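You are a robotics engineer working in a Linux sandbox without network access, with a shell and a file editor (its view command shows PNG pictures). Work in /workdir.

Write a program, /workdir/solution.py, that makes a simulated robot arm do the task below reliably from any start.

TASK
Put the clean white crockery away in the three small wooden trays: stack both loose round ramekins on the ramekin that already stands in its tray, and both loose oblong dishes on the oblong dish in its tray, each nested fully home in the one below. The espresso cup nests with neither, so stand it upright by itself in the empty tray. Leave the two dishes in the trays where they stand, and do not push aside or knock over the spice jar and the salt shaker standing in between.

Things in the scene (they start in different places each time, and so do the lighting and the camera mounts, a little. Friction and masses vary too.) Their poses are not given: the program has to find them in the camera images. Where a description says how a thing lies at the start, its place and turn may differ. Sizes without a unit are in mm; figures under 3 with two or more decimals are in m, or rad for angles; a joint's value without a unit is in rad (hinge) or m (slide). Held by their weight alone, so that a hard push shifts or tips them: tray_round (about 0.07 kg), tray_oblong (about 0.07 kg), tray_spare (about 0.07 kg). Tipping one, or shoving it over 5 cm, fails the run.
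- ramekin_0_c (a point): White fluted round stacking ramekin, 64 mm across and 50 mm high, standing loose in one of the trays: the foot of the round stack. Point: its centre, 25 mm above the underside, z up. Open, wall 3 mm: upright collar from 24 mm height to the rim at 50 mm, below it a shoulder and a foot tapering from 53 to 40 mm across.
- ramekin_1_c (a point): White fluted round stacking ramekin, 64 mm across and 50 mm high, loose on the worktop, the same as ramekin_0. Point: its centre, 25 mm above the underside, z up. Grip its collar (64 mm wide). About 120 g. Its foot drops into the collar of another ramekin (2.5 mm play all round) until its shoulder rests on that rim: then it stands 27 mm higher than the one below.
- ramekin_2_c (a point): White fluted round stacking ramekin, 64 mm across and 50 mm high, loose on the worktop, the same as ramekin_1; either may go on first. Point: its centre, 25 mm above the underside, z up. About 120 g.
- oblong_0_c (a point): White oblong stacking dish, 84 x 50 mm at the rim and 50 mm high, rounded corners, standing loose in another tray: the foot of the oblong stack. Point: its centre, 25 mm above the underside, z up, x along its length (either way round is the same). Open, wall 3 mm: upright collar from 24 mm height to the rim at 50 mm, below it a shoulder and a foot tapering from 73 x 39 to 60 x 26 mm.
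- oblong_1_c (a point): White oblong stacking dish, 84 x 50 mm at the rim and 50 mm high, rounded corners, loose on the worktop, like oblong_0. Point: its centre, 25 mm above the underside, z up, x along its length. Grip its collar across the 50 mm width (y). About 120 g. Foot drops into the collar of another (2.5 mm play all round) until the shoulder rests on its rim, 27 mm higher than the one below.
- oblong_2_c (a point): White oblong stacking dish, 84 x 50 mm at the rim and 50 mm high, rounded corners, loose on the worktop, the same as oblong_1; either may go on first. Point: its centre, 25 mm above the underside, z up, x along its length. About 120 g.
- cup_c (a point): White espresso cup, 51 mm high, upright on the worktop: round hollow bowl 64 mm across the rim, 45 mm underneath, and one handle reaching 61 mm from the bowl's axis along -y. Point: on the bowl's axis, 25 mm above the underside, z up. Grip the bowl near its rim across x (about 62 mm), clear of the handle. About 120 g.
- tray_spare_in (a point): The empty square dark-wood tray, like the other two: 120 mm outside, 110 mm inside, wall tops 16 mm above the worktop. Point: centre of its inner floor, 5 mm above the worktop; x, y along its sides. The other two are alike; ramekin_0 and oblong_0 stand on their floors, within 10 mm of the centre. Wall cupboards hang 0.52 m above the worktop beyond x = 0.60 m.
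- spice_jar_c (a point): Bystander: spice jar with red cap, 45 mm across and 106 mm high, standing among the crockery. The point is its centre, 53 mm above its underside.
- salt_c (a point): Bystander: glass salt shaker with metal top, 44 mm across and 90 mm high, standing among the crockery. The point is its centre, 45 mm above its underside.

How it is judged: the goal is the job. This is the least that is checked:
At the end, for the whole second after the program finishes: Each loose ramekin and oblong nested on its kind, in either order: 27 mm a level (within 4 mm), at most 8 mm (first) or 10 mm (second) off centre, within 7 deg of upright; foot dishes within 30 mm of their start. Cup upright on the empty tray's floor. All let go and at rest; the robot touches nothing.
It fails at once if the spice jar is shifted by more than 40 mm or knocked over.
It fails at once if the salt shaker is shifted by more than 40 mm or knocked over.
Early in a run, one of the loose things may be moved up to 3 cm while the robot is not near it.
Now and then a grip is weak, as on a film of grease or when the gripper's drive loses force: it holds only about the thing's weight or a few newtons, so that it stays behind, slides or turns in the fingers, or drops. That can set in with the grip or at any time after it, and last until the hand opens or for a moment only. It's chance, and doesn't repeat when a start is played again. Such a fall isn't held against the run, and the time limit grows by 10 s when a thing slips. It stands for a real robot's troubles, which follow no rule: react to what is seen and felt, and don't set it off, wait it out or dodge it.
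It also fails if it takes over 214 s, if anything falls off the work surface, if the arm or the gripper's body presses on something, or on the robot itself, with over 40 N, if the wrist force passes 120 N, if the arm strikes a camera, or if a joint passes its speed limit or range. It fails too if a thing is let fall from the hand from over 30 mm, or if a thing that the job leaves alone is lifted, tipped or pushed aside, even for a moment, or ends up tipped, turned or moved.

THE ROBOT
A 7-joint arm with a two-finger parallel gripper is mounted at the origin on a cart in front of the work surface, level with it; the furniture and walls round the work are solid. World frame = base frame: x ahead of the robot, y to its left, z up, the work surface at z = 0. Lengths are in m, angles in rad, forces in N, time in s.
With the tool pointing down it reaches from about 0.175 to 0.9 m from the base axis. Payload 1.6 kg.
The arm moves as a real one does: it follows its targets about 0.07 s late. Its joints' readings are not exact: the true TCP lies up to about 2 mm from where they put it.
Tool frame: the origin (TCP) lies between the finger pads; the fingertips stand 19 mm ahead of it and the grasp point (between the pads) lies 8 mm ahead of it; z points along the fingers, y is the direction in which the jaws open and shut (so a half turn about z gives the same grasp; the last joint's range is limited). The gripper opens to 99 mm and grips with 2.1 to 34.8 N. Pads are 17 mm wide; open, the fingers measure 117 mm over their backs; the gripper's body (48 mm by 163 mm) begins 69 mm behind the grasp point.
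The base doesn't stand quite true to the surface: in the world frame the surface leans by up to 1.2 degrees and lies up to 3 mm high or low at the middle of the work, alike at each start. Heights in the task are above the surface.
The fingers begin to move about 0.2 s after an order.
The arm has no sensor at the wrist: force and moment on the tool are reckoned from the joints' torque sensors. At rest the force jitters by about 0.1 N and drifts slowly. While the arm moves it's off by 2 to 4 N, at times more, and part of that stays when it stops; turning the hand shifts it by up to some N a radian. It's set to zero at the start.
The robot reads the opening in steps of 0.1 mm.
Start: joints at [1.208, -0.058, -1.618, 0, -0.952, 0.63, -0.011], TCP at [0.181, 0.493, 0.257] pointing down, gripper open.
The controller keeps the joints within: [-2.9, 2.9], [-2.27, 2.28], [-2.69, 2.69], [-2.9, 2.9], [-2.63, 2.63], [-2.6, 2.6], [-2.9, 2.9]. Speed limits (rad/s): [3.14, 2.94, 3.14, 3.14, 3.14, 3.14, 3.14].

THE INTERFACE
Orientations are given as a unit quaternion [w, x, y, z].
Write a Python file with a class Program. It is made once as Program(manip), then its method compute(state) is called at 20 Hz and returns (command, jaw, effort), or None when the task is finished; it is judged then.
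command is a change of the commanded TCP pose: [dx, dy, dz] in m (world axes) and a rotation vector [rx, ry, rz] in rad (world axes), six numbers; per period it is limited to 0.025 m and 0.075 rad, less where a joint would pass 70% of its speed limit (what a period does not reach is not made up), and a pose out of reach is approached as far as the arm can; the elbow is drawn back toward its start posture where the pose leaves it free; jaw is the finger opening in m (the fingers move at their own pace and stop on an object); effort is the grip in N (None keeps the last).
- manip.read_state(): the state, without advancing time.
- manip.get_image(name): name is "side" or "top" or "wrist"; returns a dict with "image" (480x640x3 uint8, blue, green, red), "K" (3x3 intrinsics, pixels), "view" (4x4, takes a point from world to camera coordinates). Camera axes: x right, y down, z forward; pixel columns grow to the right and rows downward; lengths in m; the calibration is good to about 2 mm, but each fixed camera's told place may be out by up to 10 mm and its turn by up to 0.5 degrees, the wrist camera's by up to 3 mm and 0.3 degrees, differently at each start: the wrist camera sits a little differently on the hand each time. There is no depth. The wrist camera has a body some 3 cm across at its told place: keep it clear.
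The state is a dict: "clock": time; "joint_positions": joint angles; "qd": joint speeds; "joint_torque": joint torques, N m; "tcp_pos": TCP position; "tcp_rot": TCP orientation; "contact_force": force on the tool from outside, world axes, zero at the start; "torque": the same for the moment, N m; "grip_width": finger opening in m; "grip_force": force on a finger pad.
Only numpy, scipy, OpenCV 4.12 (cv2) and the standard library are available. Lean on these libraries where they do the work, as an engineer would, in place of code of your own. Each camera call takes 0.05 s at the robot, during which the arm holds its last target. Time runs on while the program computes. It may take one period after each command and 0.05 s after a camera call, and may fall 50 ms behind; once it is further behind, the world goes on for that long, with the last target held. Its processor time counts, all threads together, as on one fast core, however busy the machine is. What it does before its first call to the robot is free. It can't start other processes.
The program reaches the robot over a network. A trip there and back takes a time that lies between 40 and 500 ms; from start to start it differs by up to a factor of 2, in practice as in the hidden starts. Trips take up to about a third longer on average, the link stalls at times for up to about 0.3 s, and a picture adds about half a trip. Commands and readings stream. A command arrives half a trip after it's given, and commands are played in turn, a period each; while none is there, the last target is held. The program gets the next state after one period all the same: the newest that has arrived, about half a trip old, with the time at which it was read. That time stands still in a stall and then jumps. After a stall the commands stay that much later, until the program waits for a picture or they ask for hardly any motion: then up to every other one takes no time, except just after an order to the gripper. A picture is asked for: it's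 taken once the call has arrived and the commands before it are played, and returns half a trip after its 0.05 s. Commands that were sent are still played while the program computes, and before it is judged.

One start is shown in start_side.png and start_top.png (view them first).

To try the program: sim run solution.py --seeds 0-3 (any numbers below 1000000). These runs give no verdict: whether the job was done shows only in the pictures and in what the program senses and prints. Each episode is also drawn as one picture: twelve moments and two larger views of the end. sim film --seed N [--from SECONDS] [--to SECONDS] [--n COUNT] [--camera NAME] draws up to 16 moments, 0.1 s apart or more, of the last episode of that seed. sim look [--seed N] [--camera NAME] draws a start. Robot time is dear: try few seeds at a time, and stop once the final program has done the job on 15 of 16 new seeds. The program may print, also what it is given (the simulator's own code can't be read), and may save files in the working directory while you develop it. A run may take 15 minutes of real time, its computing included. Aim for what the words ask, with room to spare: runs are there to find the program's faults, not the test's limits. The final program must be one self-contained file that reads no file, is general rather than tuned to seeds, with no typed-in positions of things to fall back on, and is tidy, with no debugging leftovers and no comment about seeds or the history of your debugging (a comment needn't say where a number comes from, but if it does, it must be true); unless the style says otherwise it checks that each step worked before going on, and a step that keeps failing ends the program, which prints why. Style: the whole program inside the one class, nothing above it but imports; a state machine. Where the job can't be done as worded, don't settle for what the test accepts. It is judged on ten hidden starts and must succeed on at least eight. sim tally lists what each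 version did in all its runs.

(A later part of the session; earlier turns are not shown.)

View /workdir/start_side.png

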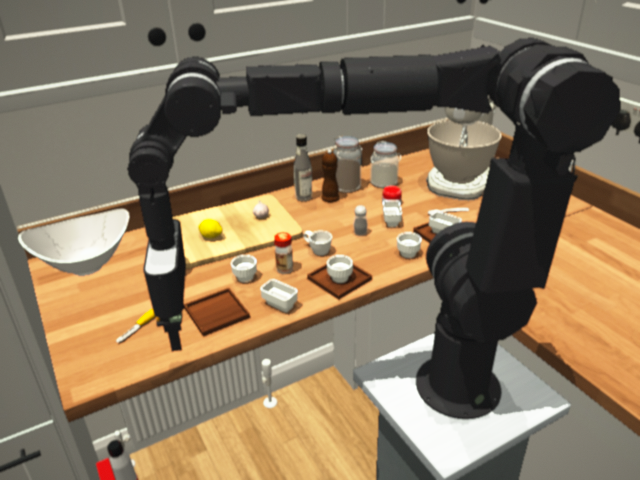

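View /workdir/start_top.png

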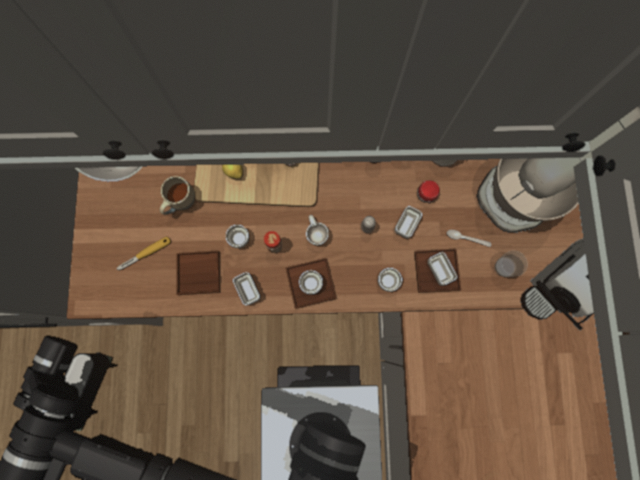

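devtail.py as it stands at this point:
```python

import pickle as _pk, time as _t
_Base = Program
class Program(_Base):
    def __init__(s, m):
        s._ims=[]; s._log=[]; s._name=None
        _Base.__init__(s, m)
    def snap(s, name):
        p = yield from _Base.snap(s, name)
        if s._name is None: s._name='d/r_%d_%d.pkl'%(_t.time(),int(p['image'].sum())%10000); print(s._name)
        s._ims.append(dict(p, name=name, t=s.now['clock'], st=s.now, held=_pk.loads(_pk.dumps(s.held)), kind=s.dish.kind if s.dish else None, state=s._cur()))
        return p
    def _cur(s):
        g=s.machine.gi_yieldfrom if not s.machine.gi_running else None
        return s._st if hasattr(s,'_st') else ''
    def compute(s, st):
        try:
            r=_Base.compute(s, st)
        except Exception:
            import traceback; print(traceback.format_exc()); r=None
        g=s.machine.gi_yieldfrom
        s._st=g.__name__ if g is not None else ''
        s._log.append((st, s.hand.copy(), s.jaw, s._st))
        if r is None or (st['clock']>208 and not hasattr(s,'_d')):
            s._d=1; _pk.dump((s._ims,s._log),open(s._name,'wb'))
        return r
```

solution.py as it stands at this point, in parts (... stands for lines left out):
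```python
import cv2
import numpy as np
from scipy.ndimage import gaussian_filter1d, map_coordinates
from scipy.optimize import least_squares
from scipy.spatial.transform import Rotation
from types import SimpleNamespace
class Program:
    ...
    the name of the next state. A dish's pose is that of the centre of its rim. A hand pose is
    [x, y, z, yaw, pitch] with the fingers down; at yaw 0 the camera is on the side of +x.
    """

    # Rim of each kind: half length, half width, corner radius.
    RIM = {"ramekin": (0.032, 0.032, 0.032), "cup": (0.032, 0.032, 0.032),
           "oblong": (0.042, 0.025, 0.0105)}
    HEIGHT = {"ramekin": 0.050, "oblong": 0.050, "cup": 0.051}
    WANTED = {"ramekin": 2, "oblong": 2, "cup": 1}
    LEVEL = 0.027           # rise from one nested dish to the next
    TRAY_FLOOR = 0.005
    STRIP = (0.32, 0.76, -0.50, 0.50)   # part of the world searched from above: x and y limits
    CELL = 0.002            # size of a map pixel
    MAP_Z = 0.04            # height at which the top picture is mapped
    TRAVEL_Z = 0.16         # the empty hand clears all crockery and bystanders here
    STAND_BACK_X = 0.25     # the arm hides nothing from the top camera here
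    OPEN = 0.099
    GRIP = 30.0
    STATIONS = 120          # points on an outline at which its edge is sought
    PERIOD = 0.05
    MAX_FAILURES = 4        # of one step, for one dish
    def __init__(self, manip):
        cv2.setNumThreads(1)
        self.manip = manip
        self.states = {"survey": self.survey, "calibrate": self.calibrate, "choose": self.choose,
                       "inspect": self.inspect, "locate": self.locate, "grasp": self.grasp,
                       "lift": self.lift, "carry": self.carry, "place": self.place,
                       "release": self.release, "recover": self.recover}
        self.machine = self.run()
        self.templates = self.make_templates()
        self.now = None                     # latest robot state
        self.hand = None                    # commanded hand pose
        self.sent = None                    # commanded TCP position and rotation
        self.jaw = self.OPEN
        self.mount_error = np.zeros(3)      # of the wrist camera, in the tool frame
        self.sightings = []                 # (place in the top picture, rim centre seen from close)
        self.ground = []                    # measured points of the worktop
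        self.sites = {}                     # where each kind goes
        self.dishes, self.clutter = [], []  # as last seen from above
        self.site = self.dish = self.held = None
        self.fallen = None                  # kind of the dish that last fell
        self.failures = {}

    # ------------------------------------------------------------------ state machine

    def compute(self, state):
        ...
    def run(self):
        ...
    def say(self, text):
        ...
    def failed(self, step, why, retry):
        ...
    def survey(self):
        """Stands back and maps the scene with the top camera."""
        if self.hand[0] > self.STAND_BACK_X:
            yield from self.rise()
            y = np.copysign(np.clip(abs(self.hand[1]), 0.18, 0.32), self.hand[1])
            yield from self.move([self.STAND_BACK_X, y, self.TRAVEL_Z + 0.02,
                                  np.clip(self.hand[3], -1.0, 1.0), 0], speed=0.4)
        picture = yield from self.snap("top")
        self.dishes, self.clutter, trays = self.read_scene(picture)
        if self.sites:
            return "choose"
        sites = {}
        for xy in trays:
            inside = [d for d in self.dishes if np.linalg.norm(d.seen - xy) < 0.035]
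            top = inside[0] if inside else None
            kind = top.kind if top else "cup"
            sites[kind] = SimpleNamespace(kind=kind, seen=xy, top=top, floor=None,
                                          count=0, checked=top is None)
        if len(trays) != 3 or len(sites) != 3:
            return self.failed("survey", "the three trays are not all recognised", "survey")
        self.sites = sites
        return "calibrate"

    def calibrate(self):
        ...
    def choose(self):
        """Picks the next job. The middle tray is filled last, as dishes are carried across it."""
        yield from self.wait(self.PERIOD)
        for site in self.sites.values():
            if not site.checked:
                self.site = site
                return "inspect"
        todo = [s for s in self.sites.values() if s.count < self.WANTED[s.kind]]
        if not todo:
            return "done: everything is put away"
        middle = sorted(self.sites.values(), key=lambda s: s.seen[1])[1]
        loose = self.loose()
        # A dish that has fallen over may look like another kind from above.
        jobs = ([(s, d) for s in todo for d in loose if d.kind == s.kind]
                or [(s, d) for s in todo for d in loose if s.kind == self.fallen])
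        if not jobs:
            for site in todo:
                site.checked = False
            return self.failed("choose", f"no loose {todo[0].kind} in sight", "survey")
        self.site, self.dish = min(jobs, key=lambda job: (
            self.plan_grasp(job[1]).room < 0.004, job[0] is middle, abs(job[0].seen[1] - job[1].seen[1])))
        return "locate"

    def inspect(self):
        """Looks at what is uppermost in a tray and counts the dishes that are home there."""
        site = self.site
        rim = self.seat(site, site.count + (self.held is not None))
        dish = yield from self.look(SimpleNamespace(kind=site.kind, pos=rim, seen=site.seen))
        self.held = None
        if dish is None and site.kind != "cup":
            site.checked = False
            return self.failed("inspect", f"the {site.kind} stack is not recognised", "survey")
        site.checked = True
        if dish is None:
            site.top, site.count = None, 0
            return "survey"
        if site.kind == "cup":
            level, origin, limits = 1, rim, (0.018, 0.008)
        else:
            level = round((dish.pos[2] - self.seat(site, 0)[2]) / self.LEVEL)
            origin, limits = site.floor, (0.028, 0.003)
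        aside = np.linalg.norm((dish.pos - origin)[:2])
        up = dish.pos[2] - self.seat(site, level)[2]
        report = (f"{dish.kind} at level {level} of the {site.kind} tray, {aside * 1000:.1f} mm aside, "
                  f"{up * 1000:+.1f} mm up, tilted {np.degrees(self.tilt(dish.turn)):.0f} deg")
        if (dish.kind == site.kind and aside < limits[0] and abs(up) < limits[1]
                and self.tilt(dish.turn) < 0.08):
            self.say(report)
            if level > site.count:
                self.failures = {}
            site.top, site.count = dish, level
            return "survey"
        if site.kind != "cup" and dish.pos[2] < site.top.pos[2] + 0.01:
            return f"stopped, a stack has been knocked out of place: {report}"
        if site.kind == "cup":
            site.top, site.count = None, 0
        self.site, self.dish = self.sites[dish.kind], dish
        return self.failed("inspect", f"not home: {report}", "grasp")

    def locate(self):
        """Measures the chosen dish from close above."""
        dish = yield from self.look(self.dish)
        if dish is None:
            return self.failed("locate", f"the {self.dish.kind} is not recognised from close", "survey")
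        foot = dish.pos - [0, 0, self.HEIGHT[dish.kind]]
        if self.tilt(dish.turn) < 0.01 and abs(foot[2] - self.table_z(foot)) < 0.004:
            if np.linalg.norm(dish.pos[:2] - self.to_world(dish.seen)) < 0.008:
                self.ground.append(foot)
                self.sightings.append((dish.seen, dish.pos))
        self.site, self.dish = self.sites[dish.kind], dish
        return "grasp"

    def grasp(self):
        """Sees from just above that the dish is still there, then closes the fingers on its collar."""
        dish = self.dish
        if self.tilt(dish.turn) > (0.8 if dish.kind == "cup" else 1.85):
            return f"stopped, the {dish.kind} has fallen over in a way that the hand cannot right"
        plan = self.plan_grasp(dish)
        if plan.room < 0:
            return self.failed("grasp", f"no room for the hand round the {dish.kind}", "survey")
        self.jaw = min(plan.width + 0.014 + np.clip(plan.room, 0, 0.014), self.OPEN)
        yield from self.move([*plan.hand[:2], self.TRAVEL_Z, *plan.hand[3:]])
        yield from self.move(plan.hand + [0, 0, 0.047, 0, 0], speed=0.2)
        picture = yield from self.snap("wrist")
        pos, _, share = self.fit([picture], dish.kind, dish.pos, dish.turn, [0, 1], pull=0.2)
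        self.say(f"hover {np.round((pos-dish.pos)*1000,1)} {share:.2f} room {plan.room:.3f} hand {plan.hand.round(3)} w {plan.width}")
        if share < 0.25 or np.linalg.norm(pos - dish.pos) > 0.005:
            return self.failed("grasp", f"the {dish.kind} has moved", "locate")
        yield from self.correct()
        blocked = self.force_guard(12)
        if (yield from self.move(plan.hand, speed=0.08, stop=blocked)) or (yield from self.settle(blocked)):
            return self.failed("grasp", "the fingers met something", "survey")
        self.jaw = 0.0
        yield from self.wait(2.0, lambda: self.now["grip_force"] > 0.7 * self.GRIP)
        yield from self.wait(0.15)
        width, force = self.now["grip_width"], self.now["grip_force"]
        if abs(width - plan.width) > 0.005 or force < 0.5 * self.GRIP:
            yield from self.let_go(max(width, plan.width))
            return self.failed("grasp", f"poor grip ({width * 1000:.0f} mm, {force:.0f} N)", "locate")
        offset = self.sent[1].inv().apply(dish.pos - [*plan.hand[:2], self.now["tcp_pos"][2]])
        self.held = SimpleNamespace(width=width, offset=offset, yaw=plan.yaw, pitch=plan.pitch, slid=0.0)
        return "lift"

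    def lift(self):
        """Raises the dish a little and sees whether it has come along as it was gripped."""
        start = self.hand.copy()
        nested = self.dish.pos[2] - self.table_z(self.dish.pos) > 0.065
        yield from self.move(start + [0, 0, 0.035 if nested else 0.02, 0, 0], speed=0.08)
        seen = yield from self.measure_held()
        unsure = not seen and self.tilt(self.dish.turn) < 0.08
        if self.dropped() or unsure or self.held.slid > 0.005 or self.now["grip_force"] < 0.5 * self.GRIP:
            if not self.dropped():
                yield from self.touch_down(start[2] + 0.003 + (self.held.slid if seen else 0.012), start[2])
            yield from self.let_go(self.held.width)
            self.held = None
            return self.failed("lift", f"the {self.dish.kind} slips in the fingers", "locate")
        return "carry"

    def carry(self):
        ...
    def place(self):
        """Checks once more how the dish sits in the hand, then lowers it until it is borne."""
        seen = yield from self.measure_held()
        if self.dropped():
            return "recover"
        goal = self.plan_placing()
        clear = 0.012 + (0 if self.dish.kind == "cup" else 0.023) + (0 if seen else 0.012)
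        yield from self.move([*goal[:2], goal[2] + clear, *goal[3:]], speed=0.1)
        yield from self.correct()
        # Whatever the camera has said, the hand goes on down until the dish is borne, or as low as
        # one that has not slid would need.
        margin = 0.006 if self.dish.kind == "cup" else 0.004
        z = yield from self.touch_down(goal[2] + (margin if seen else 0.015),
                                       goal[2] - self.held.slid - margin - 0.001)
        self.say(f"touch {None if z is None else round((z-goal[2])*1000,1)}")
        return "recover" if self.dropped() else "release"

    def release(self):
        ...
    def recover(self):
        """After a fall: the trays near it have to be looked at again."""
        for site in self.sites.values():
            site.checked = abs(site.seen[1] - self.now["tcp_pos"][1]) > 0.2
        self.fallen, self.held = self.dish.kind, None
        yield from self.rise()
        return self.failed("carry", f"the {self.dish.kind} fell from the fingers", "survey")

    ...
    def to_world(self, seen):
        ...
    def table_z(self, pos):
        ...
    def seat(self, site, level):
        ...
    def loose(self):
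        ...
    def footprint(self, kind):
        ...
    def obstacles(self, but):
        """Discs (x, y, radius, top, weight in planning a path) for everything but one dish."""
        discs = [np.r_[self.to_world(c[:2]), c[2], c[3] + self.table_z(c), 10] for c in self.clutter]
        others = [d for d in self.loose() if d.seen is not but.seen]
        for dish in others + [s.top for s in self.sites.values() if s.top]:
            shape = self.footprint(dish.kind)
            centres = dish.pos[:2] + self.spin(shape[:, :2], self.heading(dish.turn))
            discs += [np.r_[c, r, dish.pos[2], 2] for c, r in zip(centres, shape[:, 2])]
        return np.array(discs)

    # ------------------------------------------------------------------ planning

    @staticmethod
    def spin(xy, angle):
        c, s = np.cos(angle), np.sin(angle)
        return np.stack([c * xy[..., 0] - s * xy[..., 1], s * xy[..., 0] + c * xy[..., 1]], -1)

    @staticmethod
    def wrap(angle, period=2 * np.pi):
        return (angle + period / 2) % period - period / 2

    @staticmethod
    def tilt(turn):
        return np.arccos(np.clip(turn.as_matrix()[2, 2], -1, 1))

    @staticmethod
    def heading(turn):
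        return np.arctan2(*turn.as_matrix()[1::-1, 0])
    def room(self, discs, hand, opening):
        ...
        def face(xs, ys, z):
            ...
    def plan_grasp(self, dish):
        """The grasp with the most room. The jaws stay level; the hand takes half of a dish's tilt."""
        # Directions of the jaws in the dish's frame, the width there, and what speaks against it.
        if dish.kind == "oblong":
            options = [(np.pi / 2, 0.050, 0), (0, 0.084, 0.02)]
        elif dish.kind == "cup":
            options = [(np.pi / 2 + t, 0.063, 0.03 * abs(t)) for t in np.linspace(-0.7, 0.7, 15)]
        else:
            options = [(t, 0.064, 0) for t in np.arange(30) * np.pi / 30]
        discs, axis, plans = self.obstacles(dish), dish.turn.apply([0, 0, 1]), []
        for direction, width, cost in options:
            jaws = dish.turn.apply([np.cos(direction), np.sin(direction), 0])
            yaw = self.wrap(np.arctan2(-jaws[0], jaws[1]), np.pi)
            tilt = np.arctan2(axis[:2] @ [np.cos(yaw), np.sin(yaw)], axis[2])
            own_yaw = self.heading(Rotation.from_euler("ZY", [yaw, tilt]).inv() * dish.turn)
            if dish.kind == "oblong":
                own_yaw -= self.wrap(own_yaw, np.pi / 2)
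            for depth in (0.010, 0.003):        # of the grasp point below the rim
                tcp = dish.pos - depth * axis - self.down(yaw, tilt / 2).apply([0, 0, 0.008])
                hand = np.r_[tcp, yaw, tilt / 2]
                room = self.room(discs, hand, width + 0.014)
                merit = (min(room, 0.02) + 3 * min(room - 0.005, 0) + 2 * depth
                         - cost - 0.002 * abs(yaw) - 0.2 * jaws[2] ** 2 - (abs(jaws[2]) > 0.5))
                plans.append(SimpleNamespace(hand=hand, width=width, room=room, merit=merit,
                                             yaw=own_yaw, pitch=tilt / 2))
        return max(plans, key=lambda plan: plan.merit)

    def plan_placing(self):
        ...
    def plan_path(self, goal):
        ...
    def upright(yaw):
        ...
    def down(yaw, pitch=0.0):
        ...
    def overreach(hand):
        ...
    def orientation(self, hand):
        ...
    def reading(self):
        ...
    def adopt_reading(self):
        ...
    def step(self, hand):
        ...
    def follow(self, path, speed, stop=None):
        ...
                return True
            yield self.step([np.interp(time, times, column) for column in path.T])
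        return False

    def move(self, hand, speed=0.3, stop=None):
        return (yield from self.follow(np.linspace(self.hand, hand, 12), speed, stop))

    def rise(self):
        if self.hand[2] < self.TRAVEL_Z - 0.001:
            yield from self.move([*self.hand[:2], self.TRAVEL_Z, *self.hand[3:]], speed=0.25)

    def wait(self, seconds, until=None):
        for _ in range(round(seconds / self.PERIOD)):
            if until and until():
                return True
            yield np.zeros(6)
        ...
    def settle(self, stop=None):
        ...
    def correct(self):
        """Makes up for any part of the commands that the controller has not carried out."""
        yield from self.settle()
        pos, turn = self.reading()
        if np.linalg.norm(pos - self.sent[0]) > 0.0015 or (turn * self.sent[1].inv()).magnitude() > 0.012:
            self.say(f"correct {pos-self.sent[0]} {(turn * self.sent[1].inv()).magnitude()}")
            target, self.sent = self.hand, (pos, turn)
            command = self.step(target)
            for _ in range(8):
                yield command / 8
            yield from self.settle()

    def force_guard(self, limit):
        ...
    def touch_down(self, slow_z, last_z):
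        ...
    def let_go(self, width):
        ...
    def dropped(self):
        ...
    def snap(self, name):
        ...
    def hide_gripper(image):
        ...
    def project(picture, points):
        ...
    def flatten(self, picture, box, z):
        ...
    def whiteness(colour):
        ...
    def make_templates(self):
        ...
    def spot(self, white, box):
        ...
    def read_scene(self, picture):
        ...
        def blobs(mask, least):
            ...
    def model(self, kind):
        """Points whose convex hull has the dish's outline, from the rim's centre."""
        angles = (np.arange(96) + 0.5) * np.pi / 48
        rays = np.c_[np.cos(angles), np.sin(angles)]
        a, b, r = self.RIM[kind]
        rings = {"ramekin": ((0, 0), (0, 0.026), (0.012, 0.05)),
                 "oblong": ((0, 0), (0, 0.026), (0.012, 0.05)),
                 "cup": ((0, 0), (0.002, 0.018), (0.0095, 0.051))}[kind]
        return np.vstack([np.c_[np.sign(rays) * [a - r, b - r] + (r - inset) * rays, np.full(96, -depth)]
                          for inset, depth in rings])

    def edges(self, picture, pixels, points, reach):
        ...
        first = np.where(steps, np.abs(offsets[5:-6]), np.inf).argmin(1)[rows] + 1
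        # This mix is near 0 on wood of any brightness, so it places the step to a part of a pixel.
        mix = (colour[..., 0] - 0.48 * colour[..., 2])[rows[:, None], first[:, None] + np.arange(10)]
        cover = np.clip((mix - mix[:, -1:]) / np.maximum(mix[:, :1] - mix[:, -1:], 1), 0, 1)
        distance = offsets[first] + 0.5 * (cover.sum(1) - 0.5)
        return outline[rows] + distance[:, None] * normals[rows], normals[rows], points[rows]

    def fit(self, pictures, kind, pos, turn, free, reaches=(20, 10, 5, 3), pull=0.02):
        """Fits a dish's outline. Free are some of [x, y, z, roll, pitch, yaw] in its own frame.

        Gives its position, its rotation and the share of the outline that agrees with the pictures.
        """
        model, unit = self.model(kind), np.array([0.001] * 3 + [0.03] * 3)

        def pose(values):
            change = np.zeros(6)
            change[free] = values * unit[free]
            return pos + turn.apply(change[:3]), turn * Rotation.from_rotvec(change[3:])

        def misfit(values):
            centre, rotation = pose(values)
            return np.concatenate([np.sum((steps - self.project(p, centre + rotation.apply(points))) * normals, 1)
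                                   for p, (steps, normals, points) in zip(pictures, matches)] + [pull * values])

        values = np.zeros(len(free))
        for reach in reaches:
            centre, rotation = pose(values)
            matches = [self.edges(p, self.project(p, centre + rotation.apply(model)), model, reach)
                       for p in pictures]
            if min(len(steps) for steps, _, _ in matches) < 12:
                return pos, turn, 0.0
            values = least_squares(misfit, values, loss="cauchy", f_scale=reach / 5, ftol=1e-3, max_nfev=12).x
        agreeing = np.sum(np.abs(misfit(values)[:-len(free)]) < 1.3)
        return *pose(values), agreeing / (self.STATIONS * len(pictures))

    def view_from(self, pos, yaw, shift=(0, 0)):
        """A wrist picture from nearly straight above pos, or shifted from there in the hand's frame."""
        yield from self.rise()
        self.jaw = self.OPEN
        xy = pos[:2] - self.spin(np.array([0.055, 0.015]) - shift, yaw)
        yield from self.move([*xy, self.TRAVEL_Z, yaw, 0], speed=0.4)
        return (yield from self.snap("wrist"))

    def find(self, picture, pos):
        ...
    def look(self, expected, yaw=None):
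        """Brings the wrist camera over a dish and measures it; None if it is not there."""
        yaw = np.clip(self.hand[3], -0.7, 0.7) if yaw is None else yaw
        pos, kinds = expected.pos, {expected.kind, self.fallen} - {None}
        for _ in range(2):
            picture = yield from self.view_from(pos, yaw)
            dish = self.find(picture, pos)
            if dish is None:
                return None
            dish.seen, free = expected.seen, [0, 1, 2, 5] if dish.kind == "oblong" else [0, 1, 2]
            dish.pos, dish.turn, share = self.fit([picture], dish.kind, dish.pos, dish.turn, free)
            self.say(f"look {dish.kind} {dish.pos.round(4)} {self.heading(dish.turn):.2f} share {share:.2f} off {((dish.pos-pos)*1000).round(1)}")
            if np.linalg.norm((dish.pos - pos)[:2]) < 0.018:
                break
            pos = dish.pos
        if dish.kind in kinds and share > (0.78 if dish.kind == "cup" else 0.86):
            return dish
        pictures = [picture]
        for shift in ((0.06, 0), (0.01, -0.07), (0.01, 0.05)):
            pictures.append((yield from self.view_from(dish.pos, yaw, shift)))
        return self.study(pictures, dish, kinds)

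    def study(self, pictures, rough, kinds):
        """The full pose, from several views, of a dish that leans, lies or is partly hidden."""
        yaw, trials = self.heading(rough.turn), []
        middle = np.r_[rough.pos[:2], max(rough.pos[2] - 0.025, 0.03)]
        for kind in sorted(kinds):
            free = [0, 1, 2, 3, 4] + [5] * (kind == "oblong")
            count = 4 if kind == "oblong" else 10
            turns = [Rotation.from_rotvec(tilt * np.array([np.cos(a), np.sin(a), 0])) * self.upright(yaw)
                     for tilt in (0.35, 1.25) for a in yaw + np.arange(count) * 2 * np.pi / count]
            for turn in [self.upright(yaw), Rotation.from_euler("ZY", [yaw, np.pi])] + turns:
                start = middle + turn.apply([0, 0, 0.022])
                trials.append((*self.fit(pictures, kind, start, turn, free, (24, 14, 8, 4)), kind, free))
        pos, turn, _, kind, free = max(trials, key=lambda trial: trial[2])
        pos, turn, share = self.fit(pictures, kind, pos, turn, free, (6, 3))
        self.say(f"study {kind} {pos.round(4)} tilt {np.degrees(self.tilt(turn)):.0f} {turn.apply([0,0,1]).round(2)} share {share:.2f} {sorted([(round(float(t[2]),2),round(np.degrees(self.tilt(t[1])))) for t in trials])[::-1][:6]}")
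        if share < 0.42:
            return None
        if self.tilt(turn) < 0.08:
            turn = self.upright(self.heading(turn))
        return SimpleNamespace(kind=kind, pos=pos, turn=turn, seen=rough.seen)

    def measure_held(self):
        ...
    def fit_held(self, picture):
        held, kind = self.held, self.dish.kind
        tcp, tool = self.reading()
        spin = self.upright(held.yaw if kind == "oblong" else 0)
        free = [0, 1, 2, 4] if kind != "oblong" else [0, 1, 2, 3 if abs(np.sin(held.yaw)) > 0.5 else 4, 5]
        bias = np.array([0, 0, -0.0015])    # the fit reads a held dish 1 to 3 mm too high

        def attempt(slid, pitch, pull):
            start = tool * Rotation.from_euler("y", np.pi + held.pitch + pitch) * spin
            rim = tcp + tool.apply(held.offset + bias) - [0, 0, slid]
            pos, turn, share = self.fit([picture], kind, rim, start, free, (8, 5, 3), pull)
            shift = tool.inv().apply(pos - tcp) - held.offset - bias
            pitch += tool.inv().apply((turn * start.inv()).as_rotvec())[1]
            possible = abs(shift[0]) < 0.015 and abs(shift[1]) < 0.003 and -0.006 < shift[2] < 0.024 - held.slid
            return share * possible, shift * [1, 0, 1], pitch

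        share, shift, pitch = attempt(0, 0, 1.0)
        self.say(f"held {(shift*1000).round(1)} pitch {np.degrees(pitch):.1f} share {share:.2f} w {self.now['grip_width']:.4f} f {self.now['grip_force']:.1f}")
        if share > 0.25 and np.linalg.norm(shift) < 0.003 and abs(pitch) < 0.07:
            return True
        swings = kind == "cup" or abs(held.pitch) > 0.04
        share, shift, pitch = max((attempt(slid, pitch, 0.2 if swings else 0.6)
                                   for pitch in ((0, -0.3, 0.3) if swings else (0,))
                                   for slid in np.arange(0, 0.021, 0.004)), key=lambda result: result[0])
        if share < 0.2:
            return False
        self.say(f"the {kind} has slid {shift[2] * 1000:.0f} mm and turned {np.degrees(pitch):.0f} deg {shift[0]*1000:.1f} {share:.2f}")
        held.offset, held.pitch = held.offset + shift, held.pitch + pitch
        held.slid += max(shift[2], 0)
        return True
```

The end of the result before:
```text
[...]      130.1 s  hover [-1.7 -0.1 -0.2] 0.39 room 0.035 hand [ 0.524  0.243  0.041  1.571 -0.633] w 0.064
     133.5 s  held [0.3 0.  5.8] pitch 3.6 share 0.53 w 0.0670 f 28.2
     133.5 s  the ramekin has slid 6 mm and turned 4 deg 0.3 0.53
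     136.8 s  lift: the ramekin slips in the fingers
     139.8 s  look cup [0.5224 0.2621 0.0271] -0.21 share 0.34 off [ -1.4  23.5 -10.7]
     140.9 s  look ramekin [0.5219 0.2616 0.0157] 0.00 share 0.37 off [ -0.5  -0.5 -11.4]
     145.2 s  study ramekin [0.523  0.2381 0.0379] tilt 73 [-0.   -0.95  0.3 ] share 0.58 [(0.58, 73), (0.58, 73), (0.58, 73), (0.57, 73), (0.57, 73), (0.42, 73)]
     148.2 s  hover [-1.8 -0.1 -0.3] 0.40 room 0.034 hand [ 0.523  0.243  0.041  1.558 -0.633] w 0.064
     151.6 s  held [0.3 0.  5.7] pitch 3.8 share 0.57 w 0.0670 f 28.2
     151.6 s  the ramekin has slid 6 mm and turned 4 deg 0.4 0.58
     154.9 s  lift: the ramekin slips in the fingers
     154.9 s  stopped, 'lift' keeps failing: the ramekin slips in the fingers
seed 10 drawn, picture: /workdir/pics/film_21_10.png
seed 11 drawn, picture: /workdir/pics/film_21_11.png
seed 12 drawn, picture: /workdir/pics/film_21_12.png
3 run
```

```bash
cd /workdir; ls -la d | tail -4; sim film --seed 10 --from 58 --to 75 --n 8 --camera wrist; sim film --seed 12 --from 82 --to 98 --n 12 --camera wrist
```

```text
-rw-r--r-- 1 agent agent 31125263 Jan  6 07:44 r_1799221225_3488.pkl
-rw-r--r-- 1 agent agent 37765879 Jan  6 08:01 r_1799222189_7475.pkl
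-rw-r--r-- 1 agent agent 67108864 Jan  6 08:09 r_1799222189_9776.pkl
-rw-r--r-- 1 agent agent 56812385 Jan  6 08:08 r_1799222190_5297.pkl
picture: /workdir/pics/part_1_10.png
picture: /workdir/pics/part_2_12.png
```

View /workdir/pics/part_1_10.png

View /workdir/pics/part_2_12.png

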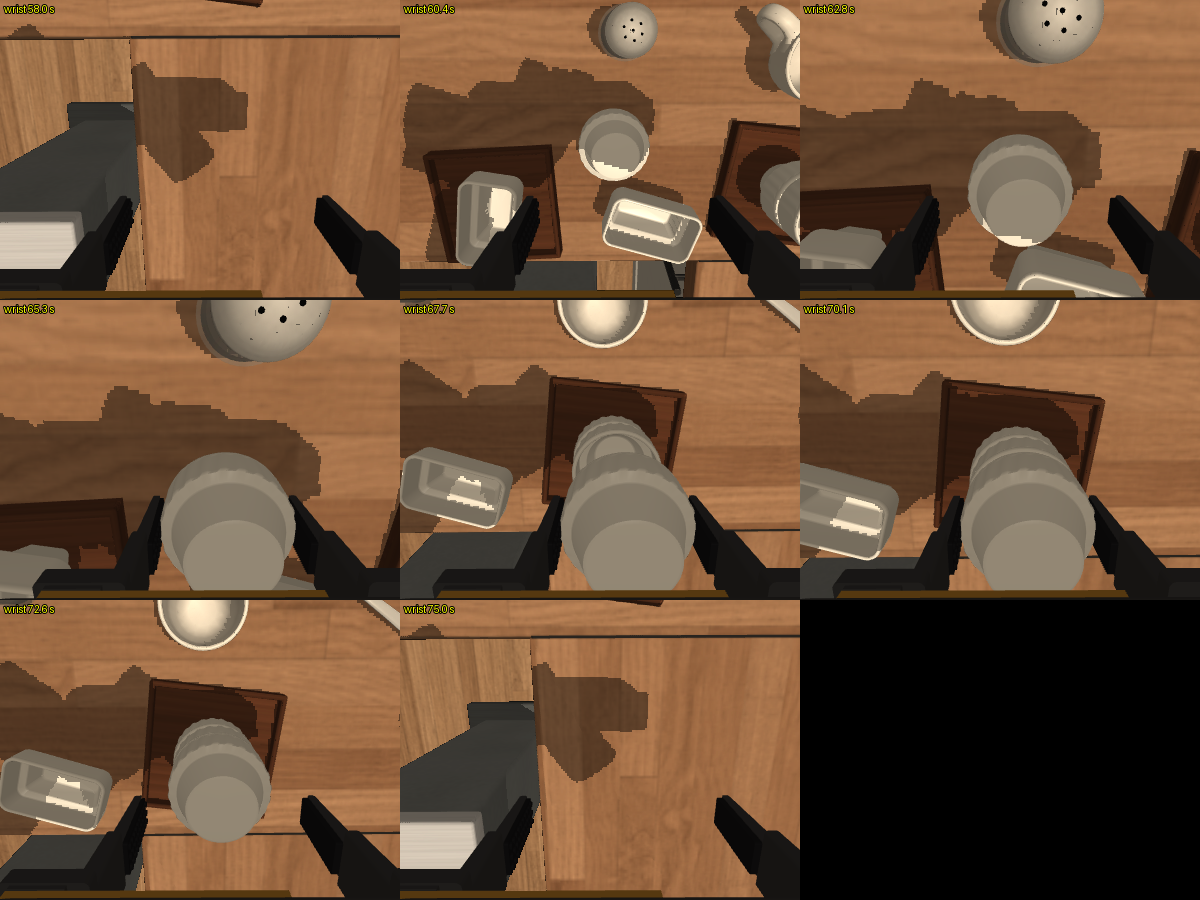

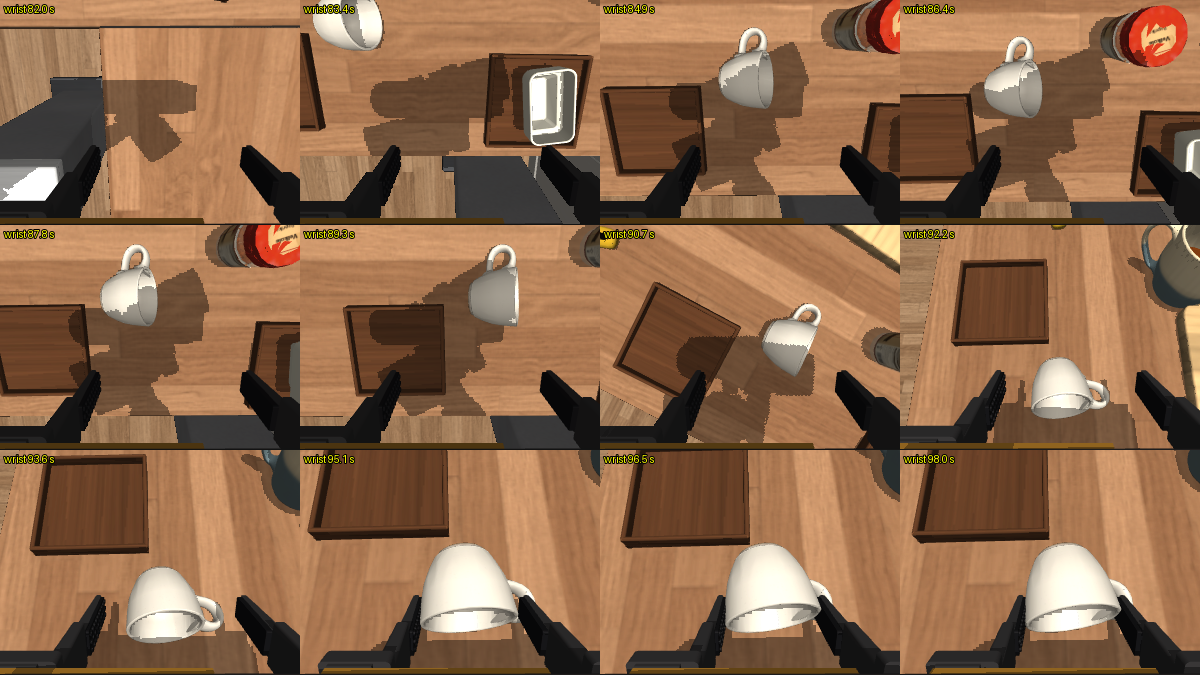

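```bash
cd /workdir; rm d/r_1799222189_9776.pkl; python3 - <<'E'
exec(open('/workdir/ed.py').read())
rep("self.fallen = None                  # kind of the dish that last fell","self.fallen = set()                 # kinds of which a dish has fallen and is not yet home")
rep("if s.kind == self.fallen]","if s.kind in self.fallen]")
rep("{expected.kind, self.fallen} - {None}","{expected.kind} | self.fallen")
rep('''        self.fallen, self.held = self.dish.kind, None
''','''        self.fallen.add(self.dish.kind)
        self.held = None
''')
rep('''                self.failures = {}
            site.top, site.count = dish, level
''','''                self.failures = {}
            if level >= self.WANTED[site.kind]:
                self.fallen.discard(site.kind)
            site.top, site.count = dish, level
''')
rep("kinds of which a dish has fallen and is not yet home","unfinished kinds of which a dish has fallen")
rep('''        self.site, self.dish = self.sites[dish.kind], dish
        return self.failed("inspect"''','''        site.checked = False
        self.site, self.dish = self.sites[dish.kind], dish
        return self.failed("inspect"''')
rep('''        if self.tilt(dish.turn) > (0.8 if dish.kind == "cup" else 1.85):
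            return f"stopped, the {dish.kind} has fallen over in a way that the hand cannot right"
''','''        # Upside down, a dish has the outline of an upright one sunk half into the worktop.
        tilt, height = self.tilt(dish.turn), dish.pos[2] - self.table_z(dish.pos)
        if tilt > 1.85 or (tilt < 0.5 and height < 0.038):
            return f"stopped, the {dish.kind} lies upside down and the hand cannot right it"
''')
rep("abs(width - plan.width) > 0.005","abs(width - plan.width) > 0.006")
rep('''        unsure = not seen and self.tilt(self.dish.turn) < 0.08
        if self.dropped() or unsure or self.held.slid > 0.005 or self.now["grip_force"] < 0.5 * self.GRIP:
''','''        # One that was picked up askew settles in the fingers even in a firm grip.
        slipped = (not seen or self.held.slid > 0.005) and self.tilt(self.dish.turn) < 0.08
        if self.dropped() or slipped or self.now["grip_force"] < 0.5 * self.GRIP:
''')
rep('''        return "carry"

''','''        return "carry" if self.site.checked or self.site.kind == "cup" else "aim"

    def aim(self):
        """With the dish in hand, measures anew a stack that may have been pushed."""
        site = self.site
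        rim = self.seat(site, site.count)
        picture = yield from self.view_from(rim, np.clip(self.hand[3], -1.5, 1.5), z=self.TRAVEL_Z + 0.02)
        if self.dropped():
            return "recover"
        top = self.find(picture, rim)
        if top and top.kind == site.kind:
            top.pos, top.turn, share = self.fit([picture], top.kind, top.pos, top.turn, self.level_freedom(top.kind))
            self.say(f"aim {(top.pos-rim).round(4)} {share}")
            if share > 0.5 and abs(top.pos[2] - rim[2]) < 0.005:
                site.top = top
                return "carry"
        return self.failed("aim", f"the {site.kind} stack is not recognised", "aim")

''')
rep('''"lift": self.lift, "carry"''','''"lift": self.lift, "aim": self.aim, "carry"''')
rep('''        return "recover" if self.dropped() else "release"
''','''        if self.dropped():
            return "recover"
        if seen and z is not None and z - goal[2] > 0.012 and self.dish.kind != "cup":
            return self.failed("place", f"the {self.dish.kind} is borne {(z - goal[2]) * 1000:.0f} mm early", "aim")
        return "release"
''')
rep('''        elif dish.kind == "cup":
            options''','''        elif dish.kind == "cup" and self.tilt(dish.turn) < 0.8:     # lying, its handle is below the jaws
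            options''')
rep('''        discs = [np.r_[self.to_world(c[:2]), c[2], c[3] + self.table_z(c), 10] for c in self.clutter]
''','''        discs = [np.r_[self.to_world(c[:2]), c[2], c[3] + self.table_z(c), 10] for c in self.clutter]
        discs = [c for c in discs if np.linalg.norm(c[:2] - but.pos[:2]) > 0.042]   # nearer is part of it
''')
rep('''        if np.linalg.norm(pos - self.sent[0]) > 0.0015 or (turn * self.sent[1].inv()).magnitude() > 0.012:
''','''        off = np.linalg.norm(pos - self.sent[0]) > 0.0015 or (turn * self.sent[1].inv()).magnitude() > 0.012
        if off and np.linalg.norm(self.now["contact_force"]) < 10:
''')
rep("def view_from(self, pos, yaw, shift=(0, 0)):","def view_from(self, pos, yaw, shift=(0, 0), z=TRAVEL_Z):")
rep('''        yield from self.rise()
        self.jaw = self.OPEN
''','''        yield from self.rise(z)
        if self.held is None:
            self.jaw = self.OPEN
''')
rep("self.move([*xy, self.TRAVEL_Z, yaw, 0], speed=0.4)","self.move([*xy, z, yaw, 0], speed=0.4)")
rep('''    def rise(self):
        if self.hand[2] < self.TRAVEL_Z - 0.001:
            yield from self.move([*self.hand[:2], self.TRAVEL_Z, *self.hand[3:]], speed=0.25)
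''','''    def rise(self, z=TRAVEL_Z):
        if self.hand[2] < z - 0.001:
            yield from self.move([*self.hand[:2], z, *self.hand[3:]], speed=0.25)
''')
rep('''        dish = yield from self.look(SimpleNamespace(kind=site.kind, pos=rim, seen=site.seen))
        self.held = None
''','''        self.held = None
        dish = yield from self.look(SimpleNamespace(kind=site.kind, pos=rim, seen=site.seen))
''')
rep('''            dish.seen, free = expected.seen, [0, 1, 2, 5] if dish.kind == "oblong" else [0, 1, 2]
            dish.pos, dish.turn, share = self.fit([picture], dish.kind, dish.pos, dish.turn, free)
''','''            dish.seen = expected.seen
            dish.pos, dish.turn, share = self.fit([picture], dish.kind, dish.pos, dish.turn,
                                                  self.level_freedom(dish.kind))
''')
rep('''            free = [0, 1, 2, 3, 4] + [5] * (kind == "oblong")
''','''            free = self.level_freedom(kind) + [3, 4]
''')
rep("    def fit(self, pictures",'''    @staticmethod
    def level_freedom(kind):
        """What the outline of an upright dish tells: its place, and its yaw unless it is round."""
        return [0, 1, 2, 5] if kind == "oblong" else [0, 1, 2]

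    def fit(self, pictures''')
rep('''                site.top = top
''','''                site.top = top
''')
rep('''        free = [0, 1, 2, 4] if kind != "oblong" else [0, 1, 2, 3 if abs(np.sin(held.yaw)) > 0.5 else 4, 5]
''','''        free = self.level_freedom(kind) + [3 if kind == "oblong" and abs(np.sin(held.yaw)) > 0.5 else 4]
''')
rep('''        rings = {"ramekin": ((0, 0), (0, 0.026), (0.012, 0.05)),
                 "oblong": ((0, 0), (0, 0.026), (0.012, 0.05)),
                 "cup": ((0, 0), (0.002, 0.018), (0.0095, 0.051))}[kind]
''','')
rep("for inset, depth in rings]","for inset, depth in self.PROFILE[kind]]")
rep('''    HEIGHT = {''','''    # Outer wall of each kind: how far inside the rim it is at a depth below it.
    PROFILE = {"ramekin": ((0, 0), (0, 0.026), (0.012, 0.05)),
               "oblong": ((0, 0), (0, 0.026), (0.012, 0.05)),
               "cup": ((0, 0), (0.002, 0.018), (0.0095, 0.051))}
    HEIGHT = {''')
save()
E
sed -i "s|_pk.dump((s._ims,s._log)|_pk.dump((s._ims[:64],s._log)|" devtail.py
python3 - <<'E'
import pickle,numpy as np,glob
from types import SimpleNamespace as N
from scipy.optimize import least_squares
from solution import Program,Rotation
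np.set_printoptions(precision=4,suppress=True)
p=Program(None);p.now={'clock':0}
ims=[i for i in pickle.load(open('d/r_1799222190_5297.pkl','rb'))[0] if 84<i['t']<89]
for prof in [((0,0),(.002,.018),(.0095,.051)),((0,0),(.002,.018),(.0055,.034),(.012,.048)),((0,0),(.001,.016),(.0045,.032),(.009,.043),(.014,.051)),((0,0),(.0015,.018),(.005,.033),(.01,.044),(.015,.051)),((0,0),(.001,.018),(.004,.032),(.008,.042),(.013,.051))]:
    p.PROFILE['cup']=prof; p.study(ims,N(pos=np.array([.5238,.2527,.0266]),turn=p.upright(0),seen=0),{'cup','ramekin'})
P=pickle.load(open('d/p0.pkl','rb'))
tri=lambda a,b:least_squares(lambda x:np.r_[p.project(P['side'],x)-a,p.project(P['top'],x)-b],[.5,0,.3]).x
print('bowl',tri((464,136),(539,177)))
for f in sorted(glob.glob('d/r_*')):
    log=pickle.load(open(f,'rb'))[1]
    F=[(round(float(np.linalg.norm(s['contact_force'])),1),n,h[:3].round(2).tolist()) for s,h,j,n in log if n not in('place','release')]
    if F:print(f,max(F),max(x[2][0] for x in F))
E
```

```text
   0.0 s  study ramekin [0.5266 0.2289 0.0365] tilt 73 [ 0.1  -0.95  0.29] share 0.52 [(0.53, 73), (0.52, 73), (0.47, 76), (0.45, 74), (0.43, 73), (0.4, 75)]
   0.0 s  study cup [0.5263 0.2306 0.0406] tilt 70 [ 0.09 -0.93  0.34] share 0.79 [(0.79, 70), (0.79, 70), (0.78, 70), (0.53, 73), (0.52, 73), (0.45, 74)]
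   0.0 s  study cup [0.5262 0.2286 0.0394] tilt 74 [ 0.08 -0.96  0.28] share 0.70 [(0.7, 74), (0.7, 74), (0.64, 72), (0.63, 72), (0.53, 73), (0.52, 73)]
   0.0 s  study cup [0.5264 0.2291 0.0405] tilt 73 [ 0.09 -0.95  0.29] share 0.76 [(0.77, 73), (0.76, 73), (0.66, 70), (0.62, 70), (0.53, 73), (0.52, 73)]
   0.0 s  study cup [0.526  0.228  0.0376] tilt 75 [ 0.08 -0.96  0.26] share 0.70 [(0.7, 75), (0.63, 74), (0.58, 74), (0.53, 73), (0.53, 71), (0.52, 73)]
bowl [ 0.6876 -0.5702  0.1584]
d/r_1799219314318.pkl (4.5, 'grasp', [0.59, 0.3, 0.16]) 0.59
d/r_1799219771468.pkl (7.6, 'grasp', [0.57, -0.05, 0.04]) 0.58
d/r_1799219771483.pkl (6.1, 'carry', [0.43, 0.03, 0.15]) 0.62
d/r_1799220221_3222.pkl (16.9, 'lift', [0.53, 0.28, 0.06]) 0.59
d/r_1799220221_9776.pkl (3.9, 'carry', [0.43, -0.09, 0.11]) 0.56
d/r_1799220222_7862.pkl (7.4, 'locate', [0.31, 0.0, 0.17]) 0.58
d/r_1799220222_9552.pkl (5.1, 'locate', [0.31, -0.27, 0.17]) 0.6
d/r_1799220622_7475.pkl (0.2, 'survey', [0.18, 0.49, 0.26]) 0.18
d/r_1799220639_5297.pkl (4.7, 'grasp', [0.58, -0.02, 0.05]) 0.58
d/r_1799221221_5297.pkl (8.0, 'lift', [0.44, 0.03, 0.09]) 0.58
d/r_1799221221_7475.pkl (4.0, 'grasp', [0.46, -0.33, 0.16]) 0.48
d/r_1799221221_9776.pkl (4.0, 'carry', [0.5, -0.1, 0.08]) 0.54
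d/r_1799221225_3488.pkl (6.8, 'calibrate', [0.39, -0.24, 0.16]) 0.6
d/r_1799222189_7475.pkl (5.5, 'recover', [0.47, -0.33, 0.14]) 0.53
d/r_1799222190_5297.pkl (15.1, 'lift', [0.53, 0.23, 0.05]) 0.55
```

```bash
cd /workdir; python3 - <<'E'
exec(open('/workdir/ed.py').read())
rep("((0, 0), (0.002, 0.018), (0.0095, 0.051))","((0, 0), (0.002, 0.018), (0.0055, 0.034), (0.012, 0.048))")
rep('''        others = [d for d in self.loose() if d.seen is not but.seen]
''','''        others = [d for d in self.loose()
                  if d.seen is not but.seen and np.linalg.norm((d.pos - but.pos)[:2]) > 0.04]
''')
save()
E
cat solution.py devtail.py droptail.py > drop.py; sim run drop.py --seeds 11,12,14 > o.txt; grep -vE "look .*share (1.00|0.9)|held .*f (30.|29.)" o.txt
```

```text
seed 11: stopped at 119.08 s: the arm or the gripper's body pressed on something with over 40 N (arm wrist1 on wall_unit_right_c12) (119.08 s, 2.52 s of it while the program computed)
  peaks (forces smoothed over 0.04 s; joint_speed as a share of its limit): {'wrist_N': 17.3, 'joint_speed': 0.58}
  printed:
    d/r_1799223049_7475.pkl
      12.8 s  hover [-0.3  0.6  0. ] 0.96 room 0.054 hand [ 0.426 -0.211  0.043 -0.131  0.   ] w 0.05
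      16.7 s  INDUCED DROP at [ 0.451 -0.273  0.12 ]
      18.2 s  carry: the oblong fell from the fingers
      21.5 s  look oblong [ 0.4736 -0.3351  0.0893] 0.30 share 0.46 off [-1.  -4.8 39.5]
      25.3 s  study oblong [ 0.4763 -0.3421  0.0844] tilt 35 [ 0.2  -0.53  0.82] share 0.77 [(0.78, 35), (0.46, 25), (0.42, 73), (0.39, 177), (0.39, 72), (0.39, 2)]
      25.3 s  inspect: not home: oblong at level 1 of the oblong tray, 11.9 mm aside, +7.6 mm up, tilted 35 deg
      28.4 s  hover [0.2 0.1 0. ] 0.68 room 0.013 hand [ 0.475 -0.339  0.084 -1.274  0.303] w 0.084
      33.4 s  aim [-0.0015  0.0012  0.0001] 1.0
      38.1 s  touch 3.0
      41.0 s  oblong at level 1 of the oblong tray, 4.0 mm aside, +1.0 mm up, tilted 0 deg
      47.1 s  hover [-0.6  0.7  0. ] 0.91 room 0.027 hand [ 0.532  0.188  0.048 -0.209  0.   ] w 0.064
      51.0 s  INDUCED DROP at [0.481 0.27  0.126]
      52.6 s  carry: the ramekin fell from the fingers
      55.5 s  ramekin at level 0 of the ramekin tray, 14.3 mm aside, -0.1 mm up, tilted 0 deg
      58.4 s  look ramekin [0.467  0.2832 0.06  ] 0.00 share 0.81 off [-1.2 -0.7 10. ]
      62.2 s  study ramekin [0.4677 0.281  0.0583] tilt 17 [ 0.18 -0.24  0.95] share 0.85 [(0.85, 18), (0.85, 17), (0.85, 17), (0.84, 17), (0.83, 18), (0.79, 16)]
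      65.2 s  hover [-0.5  0.8  0.3] 0.74 room 0.034 hand [ 0.467  0.283  0.057 -0.841  0.151] w 0.064
      68.1 s  held [0.9 0.  1. ] pitch -0.4 share 0.43 w 0.0636 f 17.8
      70.4 s  held [1.6 0.  1.7] pitch -2.2 share 0.47 w 0.0636 f 17.8
      74.3 s  touch None
      76.7 s  ramekin at level 1 of the ramekin tray, 15.1 mm aside, +0.1 mm up, tilted 0 deg
      81.4 s  hover [-0.9  1.   0. ] 1.00 room 0.055 hand [ 0.413  0.127  0.045 -0.46   0.   ] w 0.05
      84.4 s  the oblong has slid 13 mm and turned -0 deg 1.4 0.67
      86.3 s  lift: the oblong slips in the fingers
      90.1 s  hover [-0.9  1.1  0. ] 0.99 room 0.055 hand [ 0.413  0.127  0.045 -0.461  0.   ] w 0.05
      94.4 s  INDUCED DROP at [ 0.422 -0.055  0.084]
      96.2 s  carry: the oblong fell from the fingers
     102.8 s  oblong at level 1 of the oblong tray, 4.0 mm aside, +0.7 mm up, tilted 0 deg
     105.8 s  look oblong [ 0.4011 -0.1547  0.0614] 2.84 share 0.56 off [ 0.1  2.  11.4]
     109.6 s  study oblong [ 0.4048 -0.1496  0.0349] tilt 31 [0.14 0.5  0.86] share 0.49 [(0.51, 31), (0.48, 72), (0.48, 32), (0.41, 29), (0.36, 71), (0.36, 14)]
     113.2 s  hover [ 0.8 -1.6  0.8] 0.38 room 0.040 hand [ 0.404 -0.152  0.034  1.271  0.272] w 0.084
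     116.5 s  the oblong has slid 5 mm and turned 20 deg 4.0 0.37
seed 12: stopped at 60.69 s: the arm or the gripper's body pressed on something with over 40 N (arm wrist1 on wall_unit_right_c12) (60.69 s, 1.29 s of it while the program computed)
  peaks (forces smoothed over 0.04 s; joint_speed as a share of its limit): {'wrist_N': 10.2, 'joint_speed': 0.66}
  printed:
    d/r_1799223049_5297.pkl
      14.5 s  hover [ 0.  -0.1  0. ] 0.93 room 0.022 hand [ 0.532 -0.244  0.047  0.314  0.   ] w 0.064
      18.4 s  INDUCED DROP at [ 0.52  -0.261  0.09 ]
      20.5 s  carry: the ramekin fell from the fingers
      23.9 s  ramekin at level 0 of the ramekin tray, 1.3 mm aside, -0.0 mm up, tilted 0 deg
      31.0 s  hover [0.4 0.5 0. ] 0.92 room 0.020 hand [0.546 0.253 0.051 1.414 0.   ] w 0.063
      35.5 s  INDUCED DROP at [0.545 0.267 0.09 ]
      37.8 s  carry: the cup fell from the fingers
      45.8 s  look ramekin [ 0.4899 -0.2337  0.0428] 0.00 share 0.33 off [ 2.3 -6.9 -7.2]
      50.1 s  study ramekin [ 0.4865 -0.2134  0.04  ] tilt 66 [-0.14  0.9   0.41] share 0.70 [(0.71, 66), (0.7, 66), (0.7, 66), (0.67, 62), (0.67, 62), (0.63, 61)]
      54.8 s  hover [ 1.4  0.6 -0.9] 0.68 room 0.012 hand [ 0.487 -0.218  0.043 -1.464 -0.577] w 0.064
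seed 14: ran (78.09 s, 0.66 s of it while the program computed)
  peaks (forces smoothed over 0.04 s; joint_speed as a share of its limit): {'wrist_N': 20.61, 'joint_speed': 0.46}
  printed:
    d/r_1799223051_8268.pkl
      13.9 s  hover [-0.7  0.1  0. ] 1.00 room 0.042 hand [ 0.551 -0.313  0.045 -0.263  0.   ] w 0.084
      17.3 s  the oblong has slid -0 mm and turned -4 deg 2.0 0.68
      18.7 s  INDUCED DROP at [ 0.474 -0.332  0.121]
      20.5 s  carry: the oblong fell from the fingers
      23.8 s  look oblong [ 0.4074 -0.3422  0.0821] 0.22 share 0.52 off [-31.6  -5.   31.3]
      25.0 s  look oblong [ 0.4064 -0.3418  0.0828] 0.25 share 0.42 off [-1.   0.4  0.7]
      29.4 s  study oblong [ 0.4002 -0.34    0.0884] tilt 22 [-0.37  0.01  0.93] share 0.67 [(0.68, 22), (0.46, 17), (0.3, 174), (0.28, 68), (0.28, 24), (0.26, 20)]
      29.4 s  inspect: not home: oblong at level 1 of the oblong tray, 38.9 mm aside, +10.5 mm up, tilted 22 deg
      32.0 s  hover [0.3 0.5 0.1] 0.85 room 0.016 hand [ 0.403 -0.341  0.087  0.298 -0.182] w 0.05
      37.5 s  aim [-0.0322 -0.0054  0.0002] 0.7166666666666667
      39.0 s  the oblong has slid 2 mm and turned -0 deg -0.6 0.38
      42.8 s  touch 1.9
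      45.6 s  inspect: not home: oblong at level 1 of the oblong tray, 32.4 mm aside, +0.5 mm up, tilted 0 deg
      47.4 s  hover [-0.4 -0.4  0. ] 0.79 room 0.006 hand [ 0.407 -0.344  0.076  0.208  0.   ] w 0.05
      52.9 s  aim [ 0.0003 -0.0007  0.    ] 0.8333333333333334
      58.4 s  touch 0.3
      61.0 s  inspect: not home: oblong at level 1 of the oblong tray, 32.5 mm aside, +0.5 mm up, tilted 0 deg
      62.9 s  hover [-0.4 -0.4  0. ] 0.80 room 0.007 hand [ 0.407 -0.343  0.076  0.211  0.   ] w 0.05
      68.3 s  aim [-0.      0.     -0.0001] 0.85
      73.8 s  touch 0.3
      76.5 s  inspect: not home: oblong at level 1 of the oblong tray, 32.6 mm aside, +0.5 mm up, tilted 0 deg
      76.5 s  stopped, 'inspect' keeps failing: not home: oblong at level 1 of the oblong tray, 32.6 mm aside, +0.5 mm up, tilted 0 deg
seed 11 drawn, picture: /workdir/pics/film_24_11.png
seed 12 drawn, picture: /workdir/pics/film_24_12.png
seed 14 drawn, picture: /workdir/pics/film_24_14.png
3 run
```

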